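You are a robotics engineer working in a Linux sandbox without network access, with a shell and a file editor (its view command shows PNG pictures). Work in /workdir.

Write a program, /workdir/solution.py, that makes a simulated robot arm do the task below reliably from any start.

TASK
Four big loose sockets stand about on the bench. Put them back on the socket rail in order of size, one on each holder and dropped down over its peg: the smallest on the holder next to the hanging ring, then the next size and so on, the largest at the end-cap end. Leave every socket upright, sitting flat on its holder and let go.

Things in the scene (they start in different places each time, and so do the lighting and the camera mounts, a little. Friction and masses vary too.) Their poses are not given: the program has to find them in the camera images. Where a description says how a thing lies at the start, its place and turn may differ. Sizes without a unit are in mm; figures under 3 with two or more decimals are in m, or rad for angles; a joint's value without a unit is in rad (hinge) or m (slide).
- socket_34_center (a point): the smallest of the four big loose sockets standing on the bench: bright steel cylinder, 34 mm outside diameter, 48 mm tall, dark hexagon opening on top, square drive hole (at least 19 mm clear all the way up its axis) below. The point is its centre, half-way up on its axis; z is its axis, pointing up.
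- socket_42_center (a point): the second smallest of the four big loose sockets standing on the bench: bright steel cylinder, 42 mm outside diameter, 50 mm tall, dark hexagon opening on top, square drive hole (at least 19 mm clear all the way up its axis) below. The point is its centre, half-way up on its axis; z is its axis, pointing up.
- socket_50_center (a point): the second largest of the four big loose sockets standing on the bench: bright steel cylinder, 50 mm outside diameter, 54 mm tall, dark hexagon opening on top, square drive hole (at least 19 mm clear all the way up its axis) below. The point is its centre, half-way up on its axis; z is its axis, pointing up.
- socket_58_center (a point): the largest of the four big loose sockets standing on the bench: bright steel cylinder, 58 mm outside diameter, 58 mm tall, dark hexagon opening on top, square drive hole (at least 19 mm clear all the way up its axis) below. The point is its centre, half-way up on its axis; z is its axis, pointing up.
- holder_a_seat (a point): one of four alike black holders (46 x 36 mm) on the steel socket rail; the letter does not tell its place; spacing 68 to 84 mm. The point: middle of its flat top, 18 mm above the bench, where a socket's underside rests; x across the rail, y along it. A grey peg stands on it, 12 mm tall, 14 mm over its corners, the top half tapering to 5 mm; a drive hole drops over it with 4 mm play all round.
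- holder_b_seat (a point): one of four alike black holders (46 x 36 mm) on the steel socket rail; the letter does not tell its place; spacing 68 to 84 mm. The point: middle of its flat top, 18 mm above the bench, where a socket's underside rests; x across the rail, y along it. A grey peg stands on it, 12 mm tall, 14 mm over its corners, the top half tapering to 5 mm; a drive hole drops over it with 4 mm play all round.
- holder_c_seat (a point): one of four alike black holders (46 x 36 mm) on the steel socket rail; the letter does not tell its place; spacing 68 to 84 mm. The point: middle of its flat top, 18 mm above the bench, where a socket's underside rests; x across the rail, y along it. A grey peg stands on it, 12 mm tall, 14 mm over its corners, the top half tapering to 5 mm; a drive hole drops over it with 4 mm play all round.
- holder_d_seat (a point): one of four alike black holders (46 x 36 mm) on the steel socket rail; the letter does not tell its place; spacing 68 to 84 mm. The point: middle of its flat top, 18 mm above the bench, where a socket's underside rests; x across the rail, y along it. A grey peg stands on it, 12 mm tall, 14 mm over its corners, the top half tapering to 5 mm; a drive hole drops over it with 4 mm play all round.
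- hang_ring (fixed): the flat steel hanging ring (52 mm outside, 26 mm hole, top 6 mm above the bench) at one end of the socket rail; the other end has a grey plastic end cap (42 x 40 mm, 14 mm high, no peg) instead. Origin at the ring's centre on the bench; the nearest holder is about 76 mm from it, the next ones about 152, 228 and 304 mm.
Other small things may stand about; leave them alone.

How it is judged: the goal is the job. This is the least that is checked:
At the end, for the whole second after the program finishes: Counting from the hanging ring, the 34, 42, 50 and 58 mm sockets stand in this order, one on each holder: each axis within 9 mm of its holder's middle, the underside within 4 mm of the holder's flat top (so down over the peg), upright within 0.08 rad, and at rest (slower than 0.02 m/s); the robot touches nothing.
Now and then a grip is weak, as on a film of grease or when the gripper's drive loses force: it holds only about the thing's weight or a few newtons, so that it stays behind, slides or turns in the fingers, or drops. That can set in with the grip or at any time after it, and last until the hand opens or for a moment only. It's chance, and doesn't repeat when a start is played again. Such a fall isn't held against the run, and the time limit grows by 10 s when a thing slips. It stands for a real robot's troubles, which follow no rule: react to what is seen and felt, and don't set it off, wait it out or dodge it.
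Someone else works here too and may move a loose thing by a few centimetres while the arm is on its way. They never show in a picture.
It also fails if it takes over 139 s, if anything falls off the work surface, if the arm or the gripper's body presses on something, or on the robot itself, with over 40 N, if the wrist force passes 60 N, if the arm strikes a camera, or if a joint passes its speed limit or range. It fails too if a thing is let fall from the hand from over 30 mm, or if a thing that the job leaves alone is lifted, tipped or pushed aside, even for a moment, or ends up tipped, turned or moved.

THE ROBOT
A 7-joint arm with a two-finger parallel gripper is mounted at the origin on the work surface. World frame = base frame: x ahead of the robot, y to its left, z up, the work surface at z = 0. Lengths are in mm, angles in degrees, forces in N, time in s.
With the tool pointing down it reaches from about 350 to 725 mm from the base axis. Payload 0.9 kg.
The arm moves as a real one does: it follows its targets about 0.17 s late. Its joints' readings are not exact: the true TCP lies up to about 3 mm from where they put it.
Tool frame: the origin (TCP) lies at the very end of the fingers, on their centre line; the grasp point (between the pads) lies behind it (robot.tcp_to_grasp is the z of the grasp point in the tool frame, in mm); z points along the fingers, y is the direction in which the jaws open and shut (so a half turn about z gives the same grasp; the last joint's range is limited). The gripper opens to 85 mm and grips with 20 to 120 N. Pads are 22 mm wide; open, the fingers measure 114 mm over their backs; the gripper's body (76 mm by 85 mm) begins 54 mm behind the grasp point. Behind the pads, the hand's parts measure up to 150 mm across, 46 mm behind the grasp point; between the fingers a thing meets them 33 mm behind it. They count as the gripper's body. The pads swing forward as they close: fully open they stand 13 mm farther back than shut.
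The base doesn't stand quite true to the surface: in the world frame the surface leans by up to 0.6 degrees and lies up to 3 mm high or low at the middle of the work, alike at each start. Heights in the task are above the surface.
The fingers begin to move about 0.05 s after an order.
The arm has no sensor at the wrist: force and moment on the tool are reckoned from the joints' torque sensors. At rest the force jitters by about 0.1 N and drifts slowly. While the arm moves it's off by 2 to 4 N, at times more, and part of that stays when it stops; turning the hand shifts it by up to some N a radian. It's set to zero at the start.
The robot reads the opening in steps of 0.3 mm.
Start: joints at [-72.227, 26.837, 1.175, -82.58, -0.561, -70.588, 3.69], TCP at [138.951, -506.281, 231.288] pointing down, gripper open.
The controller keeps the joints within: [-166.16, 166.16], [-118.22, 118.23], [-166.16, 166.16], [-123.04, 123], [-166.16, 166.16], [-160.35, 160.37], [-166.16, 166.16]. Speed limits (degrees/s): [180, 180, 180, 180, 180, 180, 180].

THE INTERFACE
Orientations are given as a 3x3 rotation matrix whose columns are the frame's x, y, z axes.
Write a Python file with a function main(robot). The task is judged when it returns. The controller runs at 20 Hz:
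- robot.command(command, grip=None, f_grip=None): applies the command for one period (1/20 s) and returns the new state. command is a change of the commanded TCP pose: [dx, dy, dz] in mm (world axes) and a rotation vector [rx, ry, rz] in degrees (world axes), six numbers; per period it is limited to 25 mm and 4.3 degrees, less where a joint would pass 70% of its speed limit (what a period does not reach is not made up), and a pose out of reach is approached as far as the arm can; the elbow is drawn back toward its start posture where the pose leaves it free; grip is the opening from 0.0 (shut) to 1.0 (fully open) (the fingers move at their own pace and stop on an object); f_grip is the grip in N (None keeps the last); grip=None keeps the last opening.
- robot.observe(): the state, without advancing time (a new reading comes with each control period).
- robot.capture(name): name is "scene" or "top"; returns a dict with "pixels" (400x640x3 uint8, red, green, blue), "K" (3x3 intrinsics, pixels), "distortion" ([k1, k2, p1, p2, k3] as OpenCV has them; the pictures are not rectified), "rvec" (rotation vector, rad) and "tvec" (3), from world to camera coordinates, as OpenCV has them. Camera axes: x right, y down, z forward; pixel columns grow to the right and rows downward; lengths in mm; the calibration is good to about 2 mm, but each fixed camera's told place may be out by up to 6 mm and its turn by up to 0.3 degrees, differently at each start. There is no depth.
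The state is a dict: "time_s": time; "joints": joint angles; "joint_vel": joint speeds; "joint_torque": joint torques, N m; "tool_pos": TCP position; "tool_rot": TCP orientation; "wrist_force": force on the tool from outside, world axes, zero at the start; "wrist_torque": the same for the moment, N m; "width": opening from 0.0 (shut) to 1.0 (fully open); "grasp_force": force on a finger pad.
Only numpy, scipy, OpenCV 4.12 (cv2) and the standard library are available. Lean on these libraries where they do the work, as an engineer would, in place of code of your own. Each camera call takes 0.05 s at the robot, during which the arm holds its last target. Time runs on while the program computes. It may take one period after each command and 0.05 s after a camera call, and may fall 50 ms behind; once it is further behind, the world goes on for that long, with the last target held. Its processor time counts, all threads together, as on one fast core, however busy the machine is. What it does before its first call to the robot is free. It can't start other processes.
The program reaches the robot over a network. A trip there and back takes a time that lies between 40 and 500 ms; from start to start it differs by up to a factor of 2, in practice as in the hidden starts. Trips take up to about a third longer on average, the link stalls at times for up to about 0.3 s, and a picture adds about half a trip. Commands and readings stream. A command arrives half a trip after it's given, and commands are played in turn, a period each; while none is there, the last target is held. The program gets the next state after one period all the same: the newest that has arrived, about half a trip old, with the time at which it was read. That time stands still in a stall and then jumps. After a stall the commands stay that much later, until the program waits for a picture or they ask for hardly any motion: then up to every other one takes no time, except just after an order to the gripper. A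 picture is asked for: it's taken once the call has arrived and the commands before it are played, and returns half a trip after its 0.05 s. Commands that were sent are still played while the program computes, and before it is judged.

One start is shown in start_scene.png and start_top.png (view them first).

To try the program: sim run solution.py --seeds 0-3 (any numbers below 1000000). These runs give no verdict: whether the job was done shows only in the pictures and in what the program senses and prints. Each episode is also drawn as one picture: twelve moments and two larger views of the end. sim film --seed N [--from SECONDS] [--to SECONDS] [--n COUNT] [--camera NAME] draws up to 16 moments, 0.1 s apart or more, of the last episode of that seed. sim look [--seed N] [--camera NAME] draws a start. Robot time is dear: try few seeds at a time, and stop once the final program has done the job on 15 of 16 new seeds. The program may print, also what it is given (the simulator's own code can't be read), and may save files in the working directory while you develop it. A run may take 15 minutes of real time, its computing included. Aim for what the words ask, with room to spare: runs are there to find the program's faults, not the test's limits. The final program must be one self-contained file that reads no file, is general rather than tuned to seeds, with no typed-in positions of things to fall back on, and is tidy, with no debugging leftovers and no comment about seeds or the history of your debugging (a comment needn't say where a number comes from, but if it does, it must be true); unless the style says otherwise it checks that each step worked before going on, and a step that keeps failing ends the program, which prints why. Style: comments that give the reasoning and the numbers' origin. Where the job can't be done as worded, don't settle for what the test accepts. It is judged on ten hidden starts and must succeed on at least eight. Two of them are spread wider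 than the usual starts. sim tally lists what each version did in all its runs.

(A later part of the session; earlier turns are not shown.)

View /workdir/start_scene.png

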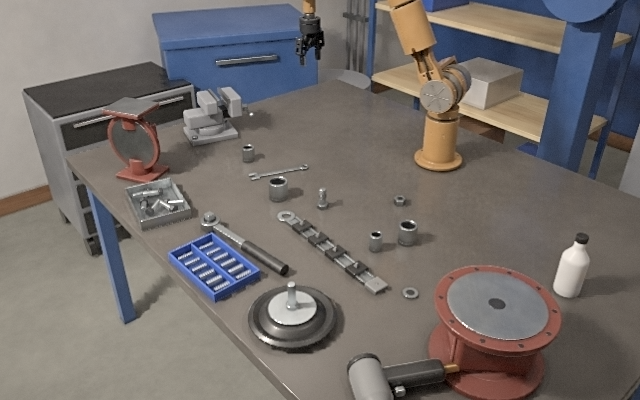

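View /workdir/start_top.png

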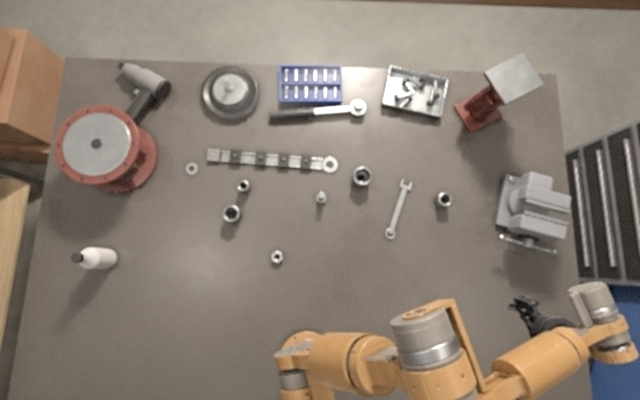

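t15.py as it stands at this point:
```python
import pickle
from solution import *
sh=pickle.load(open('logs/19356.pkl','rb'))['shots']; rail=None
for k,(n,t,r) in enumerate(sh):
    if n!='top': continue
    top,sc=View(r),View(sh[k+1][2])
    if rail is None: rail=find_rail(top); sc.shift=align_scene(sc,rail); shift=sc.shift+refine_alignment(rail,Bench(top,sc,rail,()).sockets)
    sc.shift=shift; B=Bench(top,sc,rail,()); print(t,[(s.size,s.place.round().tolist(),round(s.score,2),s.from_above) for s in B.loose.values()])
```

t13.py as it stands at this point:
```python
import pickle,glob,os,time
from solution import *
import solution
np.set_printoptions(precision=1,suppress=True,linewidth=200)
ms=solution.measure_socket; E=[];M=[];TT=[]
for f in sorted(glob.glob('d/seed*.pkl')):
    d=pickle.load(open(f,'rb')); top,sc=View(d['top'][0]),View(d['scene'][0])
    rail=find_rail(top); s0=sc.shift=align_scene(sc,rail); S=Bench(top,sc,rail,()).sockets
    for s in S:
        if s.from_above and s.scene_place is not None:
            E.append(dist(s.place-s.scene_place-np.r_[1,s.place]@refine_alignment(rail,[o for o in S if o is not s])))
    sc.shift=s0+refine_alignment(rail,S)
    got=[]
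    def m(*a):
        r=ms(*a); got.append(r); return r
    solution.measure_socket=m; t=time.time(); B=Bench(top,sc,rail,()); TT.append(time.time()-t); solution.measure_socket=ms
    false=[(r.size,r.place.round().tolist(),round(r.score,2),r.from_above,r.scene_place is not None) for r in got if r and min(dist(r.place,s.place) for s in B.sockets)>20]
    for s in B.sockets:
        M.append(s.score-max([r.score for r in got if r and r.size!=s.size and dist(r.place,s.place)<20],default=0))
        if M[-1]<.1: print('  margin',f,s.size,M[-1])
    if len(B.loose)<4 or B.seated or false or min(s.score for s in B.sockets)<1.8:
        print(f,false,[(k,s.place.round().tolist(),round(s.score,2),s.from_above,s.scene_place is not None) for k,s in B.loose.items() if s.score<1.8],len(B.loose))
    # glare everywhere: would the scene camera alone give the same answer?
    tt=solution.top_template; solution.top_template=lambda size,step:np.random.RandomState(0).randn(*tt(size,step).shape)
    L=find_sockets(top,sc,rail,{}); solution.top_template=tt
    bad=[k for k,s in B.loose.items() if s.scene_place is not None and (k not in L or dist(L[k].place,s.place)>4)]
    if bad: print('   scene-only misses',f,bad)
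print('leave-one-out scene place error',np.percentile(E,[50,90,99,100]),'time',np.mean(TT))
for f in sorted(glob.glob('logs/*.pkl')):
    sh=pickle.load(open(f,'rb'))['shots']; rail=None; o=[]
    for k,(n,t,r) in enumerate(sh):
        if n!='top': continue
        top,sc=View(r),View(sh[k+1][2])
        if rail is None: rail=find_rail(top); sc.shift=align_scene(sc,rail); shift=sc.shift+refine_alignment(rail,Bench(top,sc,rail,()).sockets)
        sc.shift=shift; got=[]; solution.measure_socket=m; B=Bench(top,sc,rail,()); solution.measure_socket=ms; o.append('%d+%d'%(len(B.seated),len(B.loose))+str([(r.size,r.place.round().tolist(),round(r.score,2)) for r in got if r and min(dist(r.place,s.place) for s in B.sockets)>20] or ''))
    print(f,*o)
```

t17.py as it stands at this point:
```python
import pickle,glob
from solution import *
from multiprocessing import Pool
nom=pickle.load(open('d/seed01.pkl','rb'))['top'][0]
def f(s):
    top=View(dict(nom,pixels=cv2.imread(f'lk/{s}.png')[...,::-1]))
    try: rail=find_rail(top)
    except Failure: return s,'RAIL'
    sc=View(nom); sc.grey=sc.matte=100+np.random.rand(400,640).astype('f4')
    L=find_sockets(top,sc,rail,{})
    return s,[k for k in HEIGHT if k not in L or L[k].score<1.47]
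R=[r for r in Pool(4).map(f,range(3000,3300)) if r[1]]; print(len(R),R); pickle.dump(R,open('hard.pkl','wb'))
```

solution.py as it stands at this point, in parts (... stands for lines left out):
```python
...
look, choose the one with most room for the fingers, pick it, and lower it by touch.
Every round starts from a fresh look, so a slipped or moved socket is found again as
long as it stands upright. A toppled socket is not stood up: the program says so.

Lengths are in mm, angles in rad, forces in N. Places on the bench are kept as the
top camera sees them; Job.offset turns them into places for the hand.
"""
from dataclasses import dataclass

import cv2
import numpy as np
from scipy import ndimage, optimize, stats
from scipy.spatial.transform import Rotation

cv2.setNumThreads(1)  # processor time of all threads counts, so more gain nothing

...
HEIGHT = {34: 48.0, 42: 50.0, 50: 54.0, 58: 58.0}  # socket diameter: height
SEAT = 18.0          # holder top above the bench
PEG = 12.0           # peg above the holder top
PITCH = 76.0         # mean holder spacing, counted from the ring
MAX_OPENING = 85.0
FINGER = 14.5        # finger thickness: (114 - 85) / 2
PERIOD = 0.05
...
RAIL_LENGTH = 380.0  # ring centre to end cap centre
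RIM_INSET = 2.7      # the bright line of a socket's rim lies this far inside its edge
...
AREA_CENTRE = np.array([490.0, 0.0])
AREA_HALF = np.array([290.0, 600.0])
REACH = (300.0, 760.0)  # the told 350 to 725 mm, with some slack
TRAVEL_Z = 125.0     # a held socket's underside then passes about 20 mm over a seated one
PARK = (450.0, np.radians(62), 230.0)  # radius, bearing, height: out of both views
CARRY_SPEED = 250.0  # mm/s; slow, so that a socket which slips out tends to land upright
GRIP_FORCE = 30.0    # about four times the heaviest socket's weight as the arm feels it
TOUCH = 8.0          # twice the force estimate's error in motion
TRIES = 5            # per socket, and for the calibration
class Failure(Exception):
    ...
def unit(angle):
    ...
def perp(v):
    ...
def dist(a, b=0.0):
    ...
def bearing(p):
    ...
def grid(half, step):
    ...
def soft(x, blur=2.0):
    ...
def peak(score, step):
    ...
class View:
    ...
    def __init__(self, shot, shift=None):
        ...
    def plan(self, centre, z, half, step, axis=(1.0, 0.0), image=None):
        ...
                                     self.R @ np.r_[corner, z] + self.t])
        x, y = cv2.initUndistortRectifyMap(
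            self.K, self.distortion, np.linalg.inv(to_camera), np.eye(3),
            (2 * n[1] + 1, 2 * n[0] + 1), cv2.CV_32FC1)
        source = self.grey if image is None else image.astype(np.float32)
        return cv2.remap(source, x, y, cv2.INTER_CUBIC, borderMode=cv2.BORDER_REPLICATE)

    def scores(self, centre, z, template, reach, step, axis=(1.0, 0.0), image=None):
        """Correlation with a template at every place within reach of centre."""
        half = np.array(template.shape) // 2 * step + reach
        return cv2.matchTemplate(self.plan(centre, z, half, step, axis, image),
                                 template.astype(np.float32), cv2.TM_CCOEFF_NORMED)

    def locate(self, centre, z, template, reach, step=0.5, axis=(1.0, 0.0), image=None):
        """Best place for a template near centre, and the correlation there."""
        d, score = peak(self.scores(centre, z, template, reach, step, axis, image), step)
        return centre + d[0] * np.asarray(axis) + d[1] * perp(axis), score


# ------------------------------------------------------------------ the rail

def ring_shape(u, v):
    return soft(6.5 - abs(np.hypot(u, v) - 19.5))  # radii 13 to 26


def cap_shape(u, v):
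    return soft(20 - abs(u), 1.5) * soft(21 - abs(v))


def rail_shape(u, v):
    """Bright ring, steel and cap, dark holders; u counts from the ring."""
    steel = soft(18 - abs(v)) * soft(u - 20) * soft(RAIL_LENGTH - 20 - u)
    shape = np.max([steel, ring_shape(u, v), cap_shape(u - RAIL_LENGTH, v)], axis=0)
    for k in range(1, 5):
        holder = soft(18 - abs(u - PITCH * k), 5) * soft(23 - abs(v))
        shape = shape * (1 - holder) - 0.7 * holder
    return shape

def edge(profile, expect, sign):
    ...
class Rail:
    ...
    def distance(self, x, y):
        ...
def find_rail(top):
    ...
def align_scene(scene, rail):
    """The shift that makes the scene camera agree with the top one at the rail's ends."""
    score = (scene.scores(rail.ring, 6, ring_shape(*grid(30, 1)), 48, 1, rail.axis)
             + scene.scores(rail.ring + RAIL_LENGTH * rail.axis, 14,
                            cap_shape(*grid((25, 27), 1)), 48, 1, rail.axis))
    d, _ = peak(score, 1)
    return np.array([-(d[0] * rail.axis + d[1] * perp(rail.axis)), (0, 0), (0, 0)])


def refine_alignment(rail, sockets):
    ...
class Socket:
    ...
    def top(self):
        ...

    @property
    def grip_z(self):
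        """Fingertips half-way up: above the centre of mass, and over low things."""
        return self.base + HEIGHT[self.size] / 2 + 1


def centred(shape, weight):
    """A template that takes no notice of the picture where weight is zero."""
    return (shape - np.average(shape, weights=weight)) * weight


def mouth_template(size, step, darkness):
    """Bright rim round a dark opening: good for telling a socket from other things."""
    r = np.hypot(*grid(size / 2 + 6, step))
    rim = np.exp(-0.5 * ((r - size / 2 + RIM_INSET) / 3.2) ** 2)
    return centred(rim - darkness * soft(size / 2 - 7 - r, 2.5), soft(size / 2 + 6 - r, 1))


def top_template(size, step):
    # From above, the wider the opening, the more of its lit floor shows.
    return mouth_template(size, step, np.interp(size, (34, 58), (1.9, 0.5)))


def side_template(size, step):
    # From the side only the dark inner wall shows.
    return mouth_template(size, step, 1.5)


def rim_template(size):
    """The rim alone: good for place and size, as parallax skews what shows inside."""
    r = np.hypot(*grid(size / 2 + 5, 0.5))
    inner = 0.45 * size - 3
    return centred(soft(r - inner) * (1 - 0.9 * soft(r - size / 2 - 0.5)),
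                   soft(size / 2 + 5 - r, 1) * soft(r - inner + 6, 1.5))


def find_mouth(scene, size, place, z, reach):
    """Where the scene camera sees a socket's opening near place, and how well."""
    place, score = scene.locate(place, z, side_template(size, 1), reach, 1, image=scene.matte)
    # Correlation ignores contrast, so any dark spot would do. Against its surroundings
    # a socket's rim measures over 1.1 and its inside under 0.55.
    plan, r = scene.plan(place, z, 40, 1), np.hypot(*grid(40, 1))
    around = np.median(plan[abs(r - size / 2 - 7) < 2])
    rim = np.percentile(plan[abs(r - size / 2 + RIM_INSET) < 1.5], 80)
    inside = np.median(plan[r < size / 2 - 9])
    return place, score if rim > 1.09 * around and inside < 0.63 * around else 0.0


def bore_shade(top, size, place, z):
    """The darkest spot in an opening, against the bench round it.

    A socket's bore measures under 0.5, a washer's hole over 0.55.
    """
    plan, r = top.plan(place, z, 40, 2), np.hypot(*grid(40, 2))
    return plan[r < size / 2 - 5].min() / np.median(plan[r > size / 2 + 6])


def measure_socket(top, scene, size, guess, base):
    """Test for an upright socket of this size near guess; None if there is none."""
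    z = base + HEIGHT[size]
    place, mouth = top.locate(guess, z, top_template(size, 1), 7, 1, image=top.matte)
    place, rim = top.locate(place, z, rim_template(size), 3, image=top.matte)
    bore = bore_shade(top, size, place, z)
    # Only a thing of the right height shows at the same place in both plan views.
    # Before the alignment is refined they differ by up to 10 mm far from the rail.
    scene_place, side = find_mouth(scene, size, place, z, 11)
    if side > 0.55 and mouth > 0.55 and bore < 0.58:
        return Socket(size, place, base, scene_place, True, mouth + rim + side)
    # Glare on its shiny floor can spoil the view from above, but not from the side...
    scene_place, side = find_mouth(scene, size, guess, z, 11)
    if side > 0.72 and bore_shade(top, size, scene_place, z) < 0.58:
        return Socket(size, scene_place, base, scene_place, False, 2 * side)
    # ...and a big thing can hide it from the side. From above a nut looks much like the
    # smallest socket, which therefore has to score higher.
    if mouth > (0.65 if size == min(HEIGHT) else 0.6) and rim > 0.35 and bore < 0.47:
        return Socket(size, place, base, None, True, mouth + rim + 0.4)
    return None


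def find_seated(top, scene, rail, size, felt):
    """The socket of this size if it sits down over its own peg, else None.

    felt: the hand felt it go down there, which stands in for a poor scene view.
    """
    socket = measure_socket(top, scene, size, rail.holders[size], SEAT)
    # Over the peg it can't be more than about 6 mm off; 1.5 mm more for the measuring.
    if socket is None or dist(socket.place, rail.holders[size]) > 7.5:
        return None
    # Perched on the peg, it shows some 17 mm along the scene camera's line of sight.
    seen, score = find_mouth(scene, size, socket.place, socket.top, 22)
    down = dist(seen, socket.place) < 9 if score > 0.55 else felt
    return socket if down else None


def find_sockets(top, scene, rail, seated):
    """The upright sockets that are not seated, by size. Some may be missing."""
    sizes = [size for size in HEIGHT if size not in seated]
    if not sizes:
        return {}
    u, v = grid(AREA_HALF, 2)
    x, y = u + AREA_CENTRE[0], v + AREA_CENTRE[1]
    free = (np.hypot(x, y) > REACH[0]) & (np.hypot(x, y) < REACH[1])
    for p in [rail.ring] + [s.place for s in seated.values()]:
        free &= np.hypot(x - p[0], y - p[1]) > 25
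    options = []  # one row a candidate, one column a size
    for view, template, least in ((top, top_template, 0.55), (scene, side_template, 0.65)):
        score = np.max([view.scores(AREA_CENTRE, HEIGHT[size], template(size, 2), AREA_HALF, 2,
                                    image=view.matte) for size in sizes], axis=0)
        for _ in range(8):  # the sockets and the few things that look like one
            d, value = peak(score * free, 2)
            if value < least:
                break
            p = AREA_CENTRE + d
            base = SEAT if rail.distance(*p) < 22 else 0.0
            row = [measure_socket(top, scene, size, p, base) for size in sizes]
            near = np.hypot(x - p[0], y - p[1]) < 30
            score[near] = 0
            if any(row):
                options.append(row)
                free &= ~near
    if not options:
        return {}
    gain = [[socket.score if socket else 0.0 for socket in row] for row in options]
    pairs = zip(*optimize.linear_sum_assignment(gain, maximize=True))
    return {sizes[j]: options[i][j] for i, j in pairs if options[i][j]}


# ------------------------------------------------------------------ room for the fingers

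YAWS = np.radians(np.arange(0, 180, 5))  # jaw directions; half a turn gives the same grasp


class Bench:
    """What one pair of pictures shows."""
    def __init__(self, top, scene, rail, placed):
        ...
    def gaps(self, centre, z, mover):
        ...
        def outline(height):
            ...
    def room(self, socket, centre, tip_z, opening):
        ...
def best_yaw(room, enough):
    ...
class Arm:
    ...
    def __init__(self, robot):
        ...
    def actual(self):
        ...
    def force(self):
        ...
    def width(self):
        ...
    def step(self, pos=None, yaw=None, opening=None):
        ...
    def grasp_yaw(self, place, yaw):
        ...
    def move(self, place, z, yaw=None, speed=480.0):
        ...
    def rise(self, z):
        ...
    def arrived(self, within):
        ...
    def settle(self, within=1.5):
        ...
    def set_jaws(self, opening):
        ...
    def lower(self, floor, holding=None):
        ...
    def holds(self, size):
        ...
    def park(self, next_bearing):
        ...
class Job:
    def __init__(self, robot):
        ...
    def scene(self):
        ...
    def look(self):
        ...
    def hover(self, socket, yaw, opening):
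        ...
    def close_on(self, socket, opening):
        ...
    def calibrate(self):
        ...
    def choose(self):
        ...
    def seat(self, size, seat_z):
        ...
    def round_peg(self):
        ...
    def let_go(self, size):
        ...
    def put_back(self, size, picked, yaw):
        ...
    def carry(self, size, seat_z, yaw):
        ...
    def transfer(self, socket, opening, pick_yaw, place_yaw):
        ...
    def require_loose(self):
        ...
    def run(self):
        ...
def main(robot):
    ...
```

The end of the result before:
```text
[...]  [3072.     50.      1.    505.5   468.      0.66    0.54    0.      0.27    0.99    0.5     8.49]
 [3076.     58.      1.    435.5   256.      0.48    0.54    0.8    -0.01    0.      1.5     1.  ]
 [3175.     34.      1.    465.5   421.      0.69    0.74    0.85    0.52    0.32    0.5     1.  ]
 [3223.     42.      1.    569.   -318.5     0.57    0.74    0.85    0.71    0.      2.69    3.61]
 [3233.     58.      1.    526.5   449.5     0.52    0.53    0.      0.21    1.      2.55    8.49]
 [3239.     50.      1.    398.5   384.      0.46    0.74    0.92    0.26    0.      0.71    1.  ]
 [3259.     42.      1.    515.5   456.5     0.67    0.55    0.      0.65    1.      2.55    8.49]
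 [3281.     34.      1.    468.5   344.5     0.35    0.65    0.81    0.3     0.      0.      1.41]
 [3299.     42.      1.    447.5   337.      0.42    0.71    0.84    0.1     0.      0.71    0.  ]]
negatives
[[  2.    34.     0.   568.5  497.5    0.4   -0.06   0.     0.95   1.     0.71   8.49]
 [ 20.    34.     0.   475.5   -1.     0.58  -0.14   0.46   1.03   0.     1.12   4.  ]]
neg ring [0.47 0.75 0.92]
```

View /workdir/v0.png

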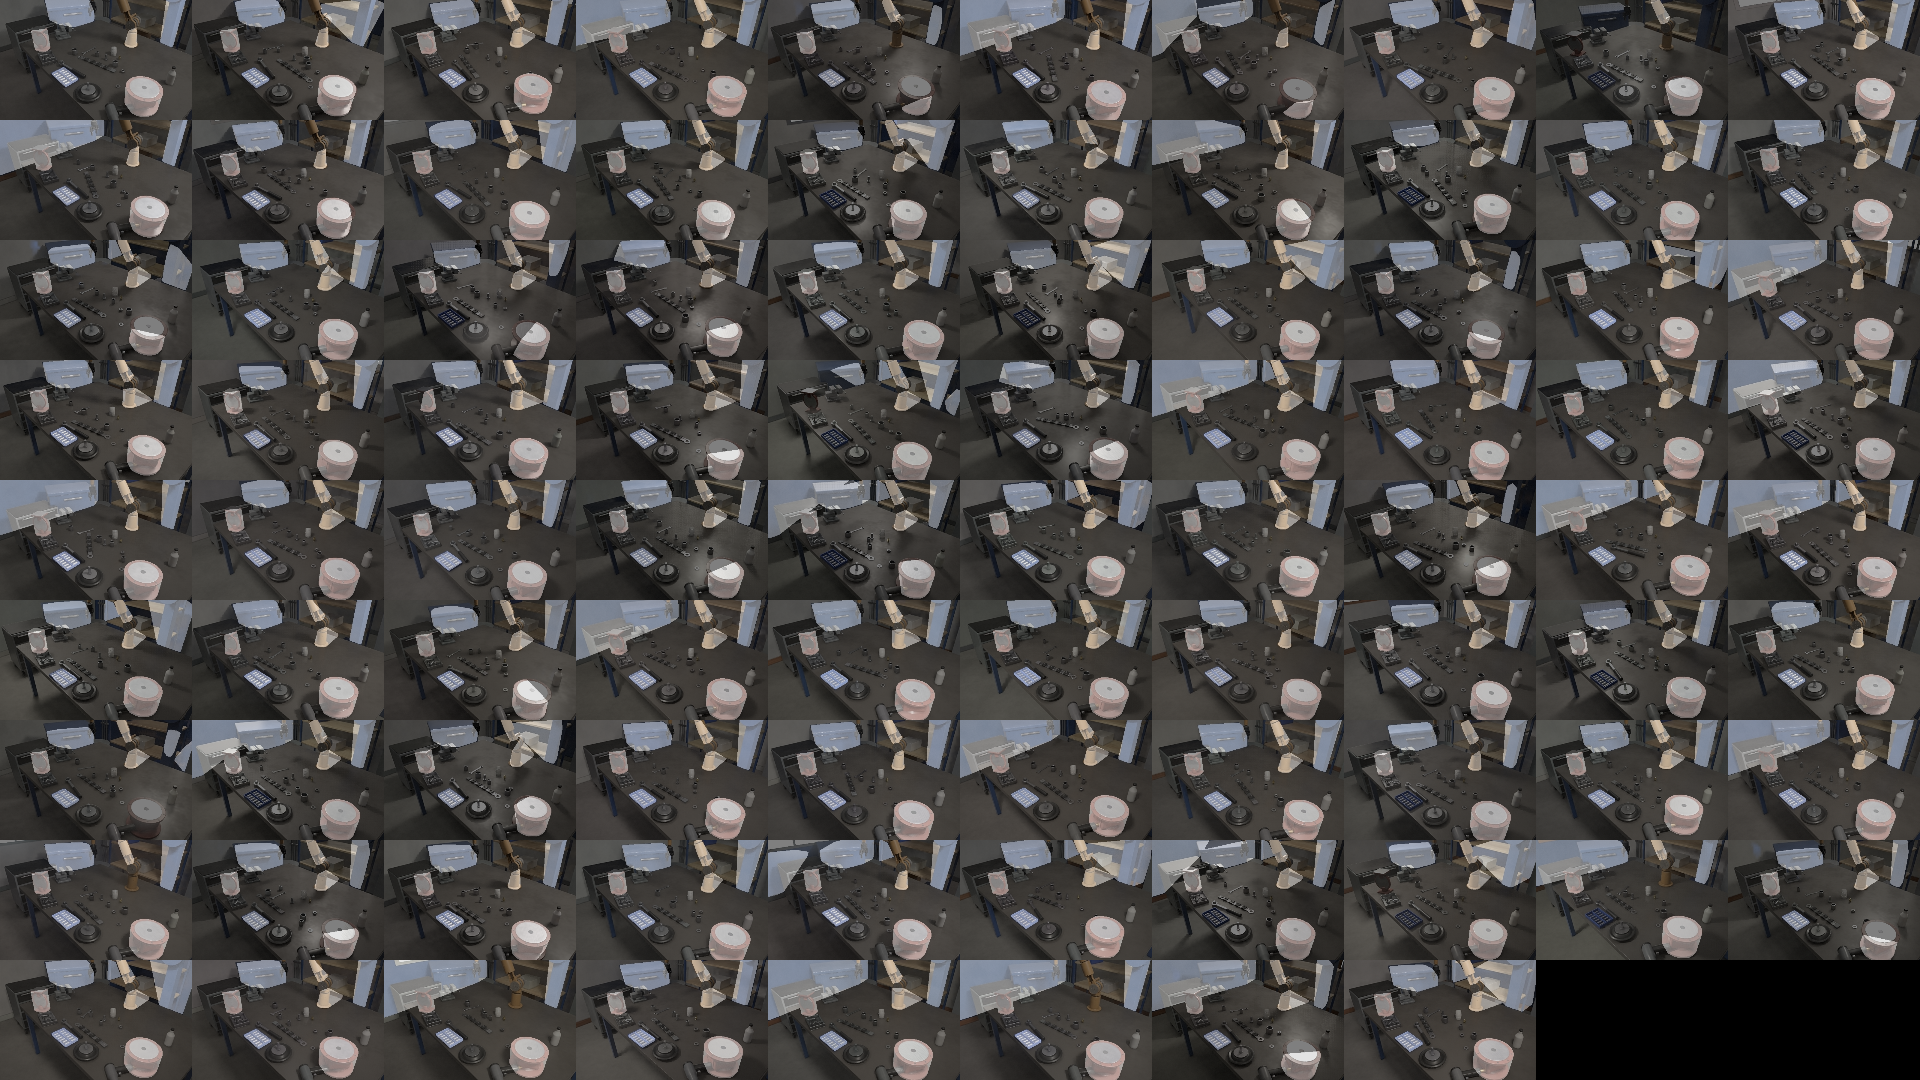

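```bash
cd /workdir; cp solution.py sol_prev.py; python3 - <<'E'
s=open('solution.py').read()
def rep(a,b,n=1):
    global s
    assert s.count(a)==n,(a,s.count(a))
    s=s.replace(a,b)
rep(", 48, 1, rail.axis)",", 42, 1, rail.axis)",2)
a=s.index('    def scores('); b=s.index('    def locate(')
s=s[:a]+'''    def scores(self, centre, z, template, reach, step, axis=(1.0, 0.0), image=None):
        """Correlation with a template at every place within reach of centre.

        Where the template is NaN the picture is ignored.
        """
        half = np.array(template.shape) // 2 * step + reach
        mask = np.isfinite(template)
        score = cv2.matchTemplate(self.plan(centre, z, half, step, axis, image),
                                  np.nan_to_num(template).astype(np.float32), cv2.TM_CCOEFF_NORMED,
                                  mask=None if mask.all() else mask.astype(np.float32))
        return np.where(abs(score) <= 1.001, score, 0)  # undefined on a blank patch

    @cached_property
    def screened(self):
        """The pixels taken up by big painted things, which may hide a socket."""
        pixels = cv2.blur(self.pixels, (3, 3)) + np.float32(10)
        redness = np.log(pixels[..., 0] / pixels[..., 1])
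        painted = (abs(redness - np.median(redness)) > 0.15).astype(np.uint8)
        screened = np.zeros_like(painted)
        for outline in cv2.findContours(painted, cv2.RETR_EXTERNAL, cv2.CHAIN_APPROX_SIMPLE)[0]:
            hull = cv2.convexHull(outline)  # takes in unpainted parts such as a lid
            if cv2.contourArea(hull) > 2000:  # pixels; several times a socket's
                cv2.fillConvexPoly(screened, hull, 1)
        return screened

'''+s[b:]
rep("from dataclasses import dataclass\n","from dataclasses import dataclass\nfrom functools import cached_property\n")
a=s.index('def centred('); b=s.index('def top_template')
s=s[:a]+'''def mouth_template(size, step, darkness):
    """Bright rim round a dark opening: good for telling a socket from other things."""
    r = np.hypot(*grid(size / 2 + 6, step))
    rim = np.exp(-0.5 * ((r - size / 2 + RIM_INSET) / 3.2) ** 2)
    shape, window = rim - darkness * soft(size / 2 - 7 - r, 2.5), soft(size / 2 + 6 - r, 1)
    return (shape - np.average(shape, weights=window)) * window


'''+s[b:]
a=s.index('def rim_template'); b=s.index('def find_mouth')
s=s[:a]+'''def rim_template(size, step):
    """The rim alone: good for place and size, as parallax and glare alter the inside."""
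    x = np.hypot(*grid(size / 2 + 6, step)) - size / 2 + RIM_INSET
    return np.where(abs(x) < 7.5, np.exp(-0.5 * (x / 2.8) ** 2), np.nan)


def find_top(top, size, guess, z, reach):
    """Where the top camera sees a socket near guess, and how well as a mouth and a rim."""
    mouth, rim = (top.scores(guess, z, template(size, 1), reach, 1, image=top.matte)
                  for template in (top_template, rim_template))
    both = mouth + rim
    place, rim_score = top.locate(guess + peak(both, 1)[0], z, rim_template(size, 0.5), 1.5,
                                  image=top.matte)
    return place, float(mouth.flat[both.argmax()]), rim_score


'''+s[b:]
a=s.index('def bore_shade'); b=s.index('def find_seated')
s=s[:a]+'''def measure_socket(top, scene, size, guess, base):
    """Test for an upright socket of this size near guess; None if there is none.

    In plain view a socket scores about 0.8 as a mouth, 0.65 as a rim and 0.85 from the
    side. One poor view is forgiven if the other is good.
    """
    z = base + HEIGHT[size]
    place, mouth, rim = find_top(top, size, guess, z, 12)
    # Only a thing of the right height shows at the same place in both plan views.
    # Before the alignment is refined they differ by up to 10 mm far from the rail.
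    scene_place, side = find_mouth(scene, size, place, z, 11)
    if side > 0.55 and mouth > 0.55 and rim > 0.42:
        return Socket(size, place, base, scene_place, True,
                      mouth + rim + side - 0.03 * dist(place, scene_place))

    # Glare on its shiny floor can spoil the view from above, but not from the side.
    scene_place, side = find_mouth(scene, size, guess, z, 11)
    if side > 0.72:
        _, faint_mouth, faint_rim = find_top(top, size, scene_place, z, 4)
        if faint_mouth > 0.3:
            return Socket(size, scene_place, base, scene_place, False,
                          faint_mouth + faint_rim + side)

    # Unseen from the side, it must either stand behind something or be unmistakable from
    # above. A washer's hole is over 0.55 as bright as the bench, and a nut scores about
    # 0.6 as the smallest socket's mouth.
    hidden = scene.plan(place, z, size / 2, 2, image=scene.screened).mean() > 0.2
    plan, r = top.plan(place, z, 40, 2), np.hypot(*grid(40, 2))
    dark = plan[r < size / 2 - 5].min() < 0.47 * np.median(plan[r > size / 2 + 6])
    plain = dark and mouth > (0.68 if size == min(HEIGHT) else 0.6)
    if rim > 0.42 and (plain or hidden and mouth > 0.4):
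        return Socket(size, place, base, None, True, mouth + rim + (0.6 if hidden else 0.3))
    return None


'''+s[b:]
rep('''    for view, template, least in ((top, top_template, 0.55), (scene, side_template, 0.65)):
        score = np.max([view.scores(AREA_CENTRE, HEIGHT[size], template(size, 2), AREA_HALF, 2,
                                    image=view.matte) for size in sizes], axis=0)
''','''    hidden = scene.plan(AREA_CENTRE, max(HEIGHT.values()), AREA_HALF, 2, image=scene.screened)
    for view, template, least, where in (
            (top, top_template, 0.55, True), (scene, side_template, 0.65, True),
            (top, rim_template, 0.42, ndimage.maximum_filter(hidden, 15) > 0.5)):
        score = where * np.max([view.scores(AREA_CENTRE, HEIGHT[size], template(size, 2), AREA_HALF,
                                            2, image=view.matte) for size in sizes], axis=0)
''')
open('solution.py','w').write(s)
t=open('t13.py').read()
a=t.index("    # glare everywhere"); b=t.index("print('leave")
t=t[:a]+t[b:]
t=t.replace("min(s.score for s in B.sockets)<1.8","min(s.score for s in B.sockets)<1.8 or not all(s.from_above for s in B.sockets)").replace("if s.score<1.8]","if s.score<1.8 or not s.from_above]")
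t=t.replace("    for s in B.sockets:\n        M.append","    for r in FE[(FE[:,0]==int(f[6:-4]))&(FE[:,2]==1)]:\n        if r[1] not in B.loose or dist(B.loose[r[1]].place,r[3:5])>2.5: print('  WRONG',f,r[:5],B.loose.get(r[1]))\n    for s in B.sockets:\n        M.append").replace("ms=solution","FE=np.load('feat.npy');ms=solution",1)
open('t13.py','w').write(t)
E
awk 'length>100' solution.py; OMP_NUM_THREADS=1 python3 t13.py
```

```text
d/seed1005.pkl [] [(58, [598.0, 374.0], 1.65, False, True)] 4
d/seed1006.pkl [] [(58, [447.0, -343.0], 1.84, False, True)] 4
d/seed113.pkl [] [(34, [555.0, 428.0], 1.76, True, False)] 4
d/seed119.pkl [] [(42, [476.0, 459.0], 1.7, True, False)] 4
d/seed16.pkl [(42, [713.0, -144.0], 1.1, False, True)] [] 4
  margin d/seed2003.pkl 58 -0.16056734323501587
d/seed2003.pkl [] [(58, [450.0, 450.0], 1.72, True, False)] 4
d/seed3072.pkl [] [(50, [506.0, 468.0], 1.8, True, False)] 4
d/seed3076.pkl [] [(58, [434.0, 256.0], 1.82, False, True)] 4
d/seed3230.pkl [] [(58, [500.0, 438.0], 1.8, True, True)] 4
d/seed3233.pkl [] [(58, [526.0, 450.0], 1.64, True, False)] 4
d/seed3281.pkl [] [(34, [470.0, 344.0], 1.81, False, True)] 4
d/seed3290.pkl [(50, [720.0, -98.0], 1.15, False, True)] [] 4
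d/seed3299.pkl [] [(42, [449.0, 336.0], 1.96, False, True)] 4
leave-one-out scene place error [1.1 2.5 4.3 8.3] time 2.186063774607398
logs/1079.pkl 0+4 0+4 1+3 2+2 3+1 4+0
logs/11251.pkl 0+4 0+4 0+4 1+3 1+3 1+3 2+2 3+1 4+0
logs/11567.pkl 0+4 0+4 1+3 2+2 2+2 3+1 4+0
logs/1433.pkl 0+4 0+4 1+3 2+2 3+1 4+0
logs/19356.pkl 0+4 0+4 0+4 0+4 0+3 0+2 1+1 2+0 2+0 2+0
logs/20532.pkl 0+4 0+4 1+3 2+2 3+1 4+0
logs/23625.pkl 0+4 0+4[(34, [604.0, 376.0], 1.88)] 1+3 2+2 2+2 3+1 3+1 4+0
logs/2691.pkl 0+4 0+4 1+3 2+2 3+1 4+0
logs/28013.pkl 0+4 0+4 0+4 0+4 1+3 2+2 2+2 3+1 4+0
logs/291.pkl 0+4 0+4[(50, [728.0, -162.0], 1.17)] 0+3[(50, [728.0, -162.0], 1.17)] 1+3[(50, [728.0, -162.0], 1.17)] 2+2[(50, [728.0, -162.0], 1.19)] 3+1 4+0
logs/39640.pkl 0+4 0+4 1+3 2+2 3+1 4+0
logs/44833.pkl 0+4 0+4 1+3 2+2 3+1 4+0
logs/46138.pkl 0+4 0+4 1+3 1+3 2+2 3+1 4+0
```

```bash
cd /workdir; cat > t15.py <<'E'
import pickle
from solution import *
def get(f,T):
  sh=pickle.load(open(f'logs/{f}.pkl','rb'))['shots']; rail=None
  for k,(n,t,r) in enumerate(sh):
    if n!='top': continue
    top,sc=View(r),View(sh[k+1][2])
    if rail is None: rail=find_rail(top); sc.shift=align_scene(sc,rail); shift=sc.shift+refine_alignment(rail,Bench(top,sc,rail,()).sockets)
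    sc.shift=shift
    if t>=T: return top,sc,rail
for f,T,p in ((291,5,(511,-68)),(291,22,(507,-63)),(23625,15,(604,376))):
    top,sc,rail=get(f,T); a=find_top(top,34,np.array(p,float),48,12); print(a,find_mouth(sc,34,a[0],48,11),sc.locate(a[0],48,side_template(34,1),11,1,image=sc.matte))
import cProfile,pstats
cProfile.run('Bench(top,sc,rail,())','p'); pstats.Stats('p').sort_stats('cumtime').print_stats(12)
E
OMP_NUM_THREADS=1 python3 t15.py
```

```text
(array([511.5, -67. ]), 0.6946335434913635, 0.48607513308525085) (array([511.5, -68. ]), 0.7593344449996948) (array([511.5, -68. ]), 0.7593344449996948)
(array([511., -66.]), 0.6645007729530334, 0.4176430106163025) (array([511., -66.]), 0.6954330205917358) (array([511., -66.]), 0.6954330205917358)
(array([604., 376.]), 0.7875284552574158, 0.8065184950828552) (array([602., 365.]), 0.6174783706665039) (array([602., 365.]), 0.6174783706665039)
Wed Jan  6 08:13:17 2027    p

         74610 function calls in 2.129 seconds

   Ordered by: cumulative time
   List reduced from 210 to 12 due to restriction <12>

   ncalls  tottime  percall  cumtime  percall filename:lineno(function)
        1    0.000    0.000    2.129    2.129 {built-in method builtins.exec}
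        1    0.000    0.000    2.129    2.129 <string>:1(<module>)
        1    0.001    0.001    2.129    2.129 /workdir/solution.py:437(__init__)
        1    0.027    0.027    1.991    1.991 /workdir/solution.py:393(find_sockets)
      216    0.017    0.000    1.896    0.009 /workdir/solution.py:127(scores)
      216    1.704    0.008    1.704    0.008 {matchTemplate}
       40    0.003    0.000    1.493    0.037 /workdir/solution.py:343(measure_socket)
       43    0.001    0.000    1.147    0.027 /workdir/solution.py:321(find_top)
      118    0.002    0.000    0.816    0.007 /workdir/solution.py:152(locate)
      129    0.001    0.000    0.521    0.004 /workdir/solution.py:323(<genexpr>)
       75    0.010    0.000    0.313    0.004 /workdir/solution.py:331(find_mouth)
      356    0.019    0.000    0.192    0.001 /workdir/solution.py:113(plan)
```

```bash
cd /workdir; python3 - <<'E'
s=open('solution.py').read()
def rep(a,b,n=1):
    global s
    assert s.count(a)==n,(a,s.count(a))
    s=s.replace(a,b)
a=s.index("    both = mouth + rim\n"); b=s.index("def find_mouth")
s=s[:a]+'''    coarse, _ = peak(mouth + rim, 1)
    cell = coarse + reach
    fine, rim_score = peak(ndimage.map_coordinates(rim, grid(1.5, 0.25) + cell[:, None, None],
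                                                   mode="nearest"), 0.25)
    return guess + coarse + fine, float(mouth[tuple(cell)]), rim_score


'''+s[b:]
rep("side > 0.55 and mouth > 0.55 and rim > 0.42:","side > 0.55 and mouth > 0.55 and mouth + rim > 0.97:")
rep("- 0.03 * dist(place","- 0.05 * dist(place")
rep("if faint_mouth > 0.3:","if faint_mouth + faint_rim > 0.6:")
a=s.index("def find_sockets"); b=s.index("# ------------------------------------------------------------------ room")
s=s[:a]+'''def candidates(top, scene, sizes, taken):
    """Places worth testing, likeliest first, away from those in the growing list taken."""
    u, v = grid(AREA_HALF, 2)
    x, y = u + AREA_CENTRE[0], v + AREA_CENTRE[1]
    in_reach = (np.hypot(x, y) > REACH[0]) & (np.hypot(x, y) < REACH[1])
    for view, template, least in ((top, top_template, 0.55), (scene, side_template, 0.65),
                                  (top, rim_template, 0.42)):
        score = in_reach * np.max([view.scores(AREA_CENTRE, HEIGHT[size], template(size, 2),
                                               AREA_HALF, 2, image=view.matte)
                                   for size in sizes], axis=0)
        if template is rim_template:  # weak evidence, of use only behind something
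            hidden = scene.plan(AREA_CENTRE, HEIGHT[sizes[-1]], AREA_HALF, 2, image=scene.screened)
            score *= ndimage.maximum_filter(hidden, 15) > 0.5
        for _ in range(12):  # the sockets and the few things that look like one
            d, value = peak(score, 2)
            if value < least:
                break
            p = AREA_CENTRE + d
            score[np.hypot(x - p[0], y - p[1]) < 30] = 0
            if all(dist(p, other) > 28 for other in taken):
                yield p


def find_sockets(top, scene, rail, seated):
    """The upright sockets that are not seated, by size. Some may be missing."""
    sizes = [size for size in HEIGHT if size not in seated]
    if not sizes:
        return {}
    taken = [rail.ring] + [s.place for s in seated.values()]
    options, found = [], {}  # options: one row a candidate, one column a size
    for p in candidates(top, scene, sizes, taken):
        base = SEAT if rail.distance(*p) < 22 else 0.0
        row = [measure_socket(top, scene, size, p, base) for size in sizes]
        if not any(row):
            continue
        taken.append(p)
        options.append(row)
        # There is one socket of each size, so take the best overall match.
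        gain = [[socket.score if socket else 0.0 for socket in row] for row in options]
        pairs = zip(*optimize.linear_sum_assignment(gain, maximize=True))
        found = {sizes[j]: options[i][j] for i, j in pairs if options[i][j]}
        if sum(socket.score > 2.0 for socket in found.values()) == len(sizes):
            break  # all clear in both views; searching on would only cost time
    return found


'''+s[b:]
open('solution.py','w').write(s)
E
awk 'length>100' solution.py; OMP_NUM_THREADS=1 python3 t13.py; sed -n '/^def mouth_template/,/^def find_seated/p' solution.py
```

```text
d/seed01.pkl [(34, [604.0, 376.0], 1.68, True, True)] [] 4
d/seed1005.pkl [] [(58, [598.0, 374.0], 1.65, False, True)] 4
d/seed1006.pkl [] [(58, [447.0, -342.0], 1.84, False, True)] 4
d/seed103.pkl [] [(34, [437.0, -256.0], 1.52, True, False)] 4
d/seed113.pkl [] [(34, [555.0, 427.0], 1.76, True, False)] 4
d/seed119.pkl [] [(42, [476.0, 459.0], 1.7, True, False)] 4
  margin d/seed2003.pkl 58 -0.1596924066543579
d/seed2003.pkl [] [(58, [450.0, 451.0], 1.72, True, False)] 4
d/seed3072.pkl [] [(50, [506.0, 468.0], 1.8, True, False)] 4
d/seed3076.pkl [] [(58, [434.0, 256.0], 1.82, False, True)] 4
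d/seed3230.pkl [] [(58, [500.0, 438.0], 1.77, True, True)] 4
d/seed3233.pkl [] [(58, [526.0, 449.0], 1.64, True, False)] 4
leave-one-out scene place error [1.1 2.3 4.2 7.7] time 0.7705456424843181
logs/1079.pkl 0+4 0+4 1+3 2+2 3+1 4+0
logs/11251.pkl 0+4 0+4 0+4 1+3 1+3 1+3 2+2 3+1 4+0
logs/11567.pkl 0+4 0+4 1+3 2+2 2+2 3+1 4+0
logs/1433.pkl 0+4 0+4 1+3 2+2 3+1 4+0
logs/19356.pkl 0+4 0+4 0+4 0+4 0+3 0+2 1+1 2+0 2+0 2+0
logs/20532.pkl 0+4 0+4 1+3 2+2 3+1 4+0
logs/23625.pkl 0+4[(34, [604.0, 376.0], 1.68)] 0+4[(34, [604.0, 376.0], 1.68)] 1+3 2+2 2+2 3+1 3+1 4+0
logs/2691.pkl 0+4 0+4 1+3 2+2 3+1 4+0
logs/28013.pkl 0+4 0+4 0+4 0+4 1+3 2+2 2+2 3+1 4+0
logs/291.pkl 0+4 0+4 0+4 1+3 2+2 3+1 4+0
logs/39640.pkl 0+4 0+4 1+3 2+2 3+1 4+0
logs/44833.pkl 0+4 0+4 1+3 2+2 3+1 4+0
logs/46138.pkl 0+4 0+4 1+3 1+3 2+2 3+1 4+0
def mouth_template(size, step, darkness):
    """Bright rim round a dark opening: good for telling a socket from other things."""
    r = np.hypot(*grid(size / 2 + 6, step))
    rim = np.exp(-0.5 * ((r - size / 2 + RIM_INSET) / 3.2) ** 2)
    shape, window = rim - darkness * soft(size / 2 - 7 - r, 2.5), soft(size / 2 + 6 - r, 1)
    return (shape - np.average(shape, weights=window)) * window


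def top_template(size, step):
    # From above, the wider the opening, the more of its lit floor shows.
    return mouth_template(size, step, np.interp(size, (34, 58), (1.9, 0.5)))


def side_template(size, step):
    # From the side only the dark inner wall shows.
    return mouth_template(size, step, 1.5)


def rim_template(size, step):
    """The rim alone: good for place and size, as parallax and glare alter the inside."""
    x = np.hypot(*grid(size / 2 + 6, step)) - size / 2 + RIM_INSET
    return np.where(abs(x) < 7.5, np.exp(-0.5 * (x / 2.8) ** 2), np.nan)


def find_top(top, size, guess, z, reach):
    """Where the top camera sees a socket near guess, and how well as a mouth and a rim."""
    mouth, rim = (top.scores(guess, z, template(size, 1), reach, 1, image=top.matte)
                  for template in (top_template, rim_template))
    coarse, _ = peak(mouth + rim, 1)
    cell = coarse + reach
    fine, rim_score = peak(ndimage.map_coordinates(rim, grid(1.5, 0.25) + cell[:, None, None],
                                                   mode="nearest"), 0.25)
    return guess + coarse + fine, float(mouth[tuple(cell)]), rim_score


def find_mouth(scene, size, place, z, reach):
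    """Where the scene camera sees a socket's opening near place, and how well."""
    place, score = scene.locate(place, z, side_template(size, 1), reach, 1, image=scene.matte)
    # Correlation ignores contrast, so any dark spot would do. Against its surroundings
    # a socket's rim measures over 1.1 and its inside under 0.55.
    plan, r = scene.plan(place, z, 40, 1), np.hypot(*grid(40, 1))
    around = np.median(plan[abs(r - size / 2 - 7) < 2])
    rim = np.percentile(plan[abs(r - size / 2 + RIM_INSET) < 1.5], 80)
    inside = np.median(plan[r < size / 2 - 9])
    return place, score if rim > 1.09 * around and inside < 0.63 * around else 0.0


def measure_socket(top, scene, size, guess, base):
    """Test for an upright socket of this size near guess; None if there is none.

    In plain view a socket scores about 0.8 as a mouth, 0.65 as a rim and 0.85 from the
    side. One poor view is forgiven if the other is good.
    """
    z = base + HEIGHT[size]
    place, mouth, rim = find_top(top, size, guess, z, 12)
    # Only a thing of the right height shows at the same place in both plan views.
    # Before the alignment is refined they differ by up to 10 mm far from the rail.
    scene_place, side = find_mouth(scene, size, place, z, 11)
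    if side > 0.55 and mouth > 0.55 and mouth + rim > 0.97:
        return Socket(size, place, base, scene_place, True,
                      mouth + rim + side - 0.05 * dist(place, scene_place))

    # Glare on its shiny floor can spoil the view from above, but not from the side.
    scene_place, side = find_mouth(scene, size, guess, z, 11)
    if side > 0.72:
        _, faint_mouth, faint_rim = find_top(top, size, scene_place, z, 4)
        if faint_mouth + faint_rim > 0.6:
            return Socket(size, scene_place, base, scene_place, False,
                          faint_mouth + faint_rim + side)

    # Unseen from the side, it must either stand behind something or be unmistakable from
    # above. A washer's hole is over 0.55 as bright as the bench, and a nut scores about
    # 0.6 as the smallest socket's mouth.
    hidden = scene.plan(place, z, size / 2, 2, image=scene.screened).mean() > 0.2
    plan, r = top.plan(place, z, 40, 2), np.hypot(*grid(40, 2))
    dark = plan[r < size / 2 - 5].min() < 0.47 * np.median(plan[r > size / 2 + 6])
    plain = dark and mouth > (0.68 if size == min(HEIGHT) else 0.6)
    if rim > 0.42 and (plain or hidden and mouth > 0.4):
        return Socket(size, place, base, None, True, mouth + rim + (0.6 if hidden else 0.3))
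    return None


def find_seated(top, scene, rail, size, felt):
```

```bash
cd /workdir; python3 - <<'E'
s=open('solution.py').read()
a='''    if side > 0.55 and mouth > 0.55 and mouth + rim > 0.97:
        return Socket(size, place, base, scene_place, True,
                      mouth + rim + side - 0.05 * dist(place, scene_place))
'''
assert a in s
s=s.replace(a,'''    apart = dist(place, scene_place)
    if side > 0.55 and apart < 10 and mouth > 0.55 and mouth + rim > 0.97:
        return Socket(size, place, base, scene_place, True, mouth + rim + side - 0.05 * apart)
''')
open('solution.py','w').write(s)
E
OMP_NUM_THREADS=1 python3 t13.py | grep -v logs; cat > t20.py <<'E'
import pickle
from solution import *
from multiprocessing import Pool
nom=pickle.load(open('d/seed01.pkl','rb'))['top'][0]
def f(s):
    top=View(dict(nom,pixels=cv2.imread(f'lk/{s}.png')[...,::-1])); r=find_rail(top)
    T=ring_shape(*grid(30,.5)); a=top.locate(r.ring,6,T,3)[1]; b=top.locate(r.ring+380*r.axis,6,T,12)[1]
    al=np.array([(h-r.ring)@r.axis for h in r.holders.values()]); ac=np.array([(h-r.ring)@perp(r.axis) for h in r.holders.values()])
    im=cv2.cvtColor(top.plan(r.ring+190*r.axis,18,(220,30),1,r.axis).T.clip(0,255).astype('u1').copy(),cv2.COLOR_GRAY2BGR)
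    for x,y in zip(al,ac): cv2.circle(im,(int(round(x+30)),int(round(y+30))),10,(0,0,255))
    return (s,a,b,abs(al-76*np.arange(1,5)).max(),abs(ac).max(),max(dist(h) for h in r.holders.values())),im
R=Pool(4).map(f,range(3000,3300)); A=np.array([r[0] for r in R]); np.set_printoptions(precision=2,suppress=True); print(np.percentile(A[:,1:],[0,1,50,99,100],axis=0))
i=np.r_[np.argsort(A[:,1]-A[:,2])[:8],np.argsort(-A[:,3])[:8],np.argsort(-A[:,4])[:8]]
cv2.imwrite('v0.png',cv2.resize(np.hstack([np.vstack([R[k][1] for k in i[j*8:j*8+8]]) for j in range(3)]),None,fx=1.4,fy=1.4))
E
OMP_NUM_THREADS=1 python3 t20.py
```

View /workdir/v0.png

```text
d/seed1005.pkl [] [(58, [598.0, 374.0], 1.65, False, True)] 4
d/seed1006.pkl [] [(58, [447.0, -342.0], 1.84, False, True)] 4
d/seed103.pkl [] [(34, [437.0, -256.0], 1.52, True, False)] 4
d/seed113.pkl [] [(34, [555.0, 427.0], 1.76, True, False)] 4
d/seed119.pkl [] [(42, [476.0, 459.0], 1.7, True, False)] 4
  margin d/seed2003.pkl 58 -0.1596924066543579
d/seed2003.pkl [] [(58, [450.0, 451.0], 1.72, True, False)] 4
d/seed3072.pkl [] [(50, [506.0, 468.0], 1.8, True, False)] 4
d/seed3076.pkl [] [(58, [434.0, 256.0], 1.82, False, True)] 4
d/seed3230.pkl [] [(58, [500.0, 438.0], 1.77, True, True)] 4
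d/seed3233.pkl [] [(58, [526.0, 449.0], 1.64, True, False)] 4
leave-one-out scene place error [1.1 2.4 4.3 7.7] time 0.7102310142733834
[[  0.7    0.08   1.55   0.   536.68]
 [  0.76   0.19   1.73   0.   544.63]
 [  0.88   0.35   5.1    0.86 658.11]
 [  0.92   0.48  13.53   2.02 720.13]
 [  0.94   0.5   15.37   2.44 754.59]]
```

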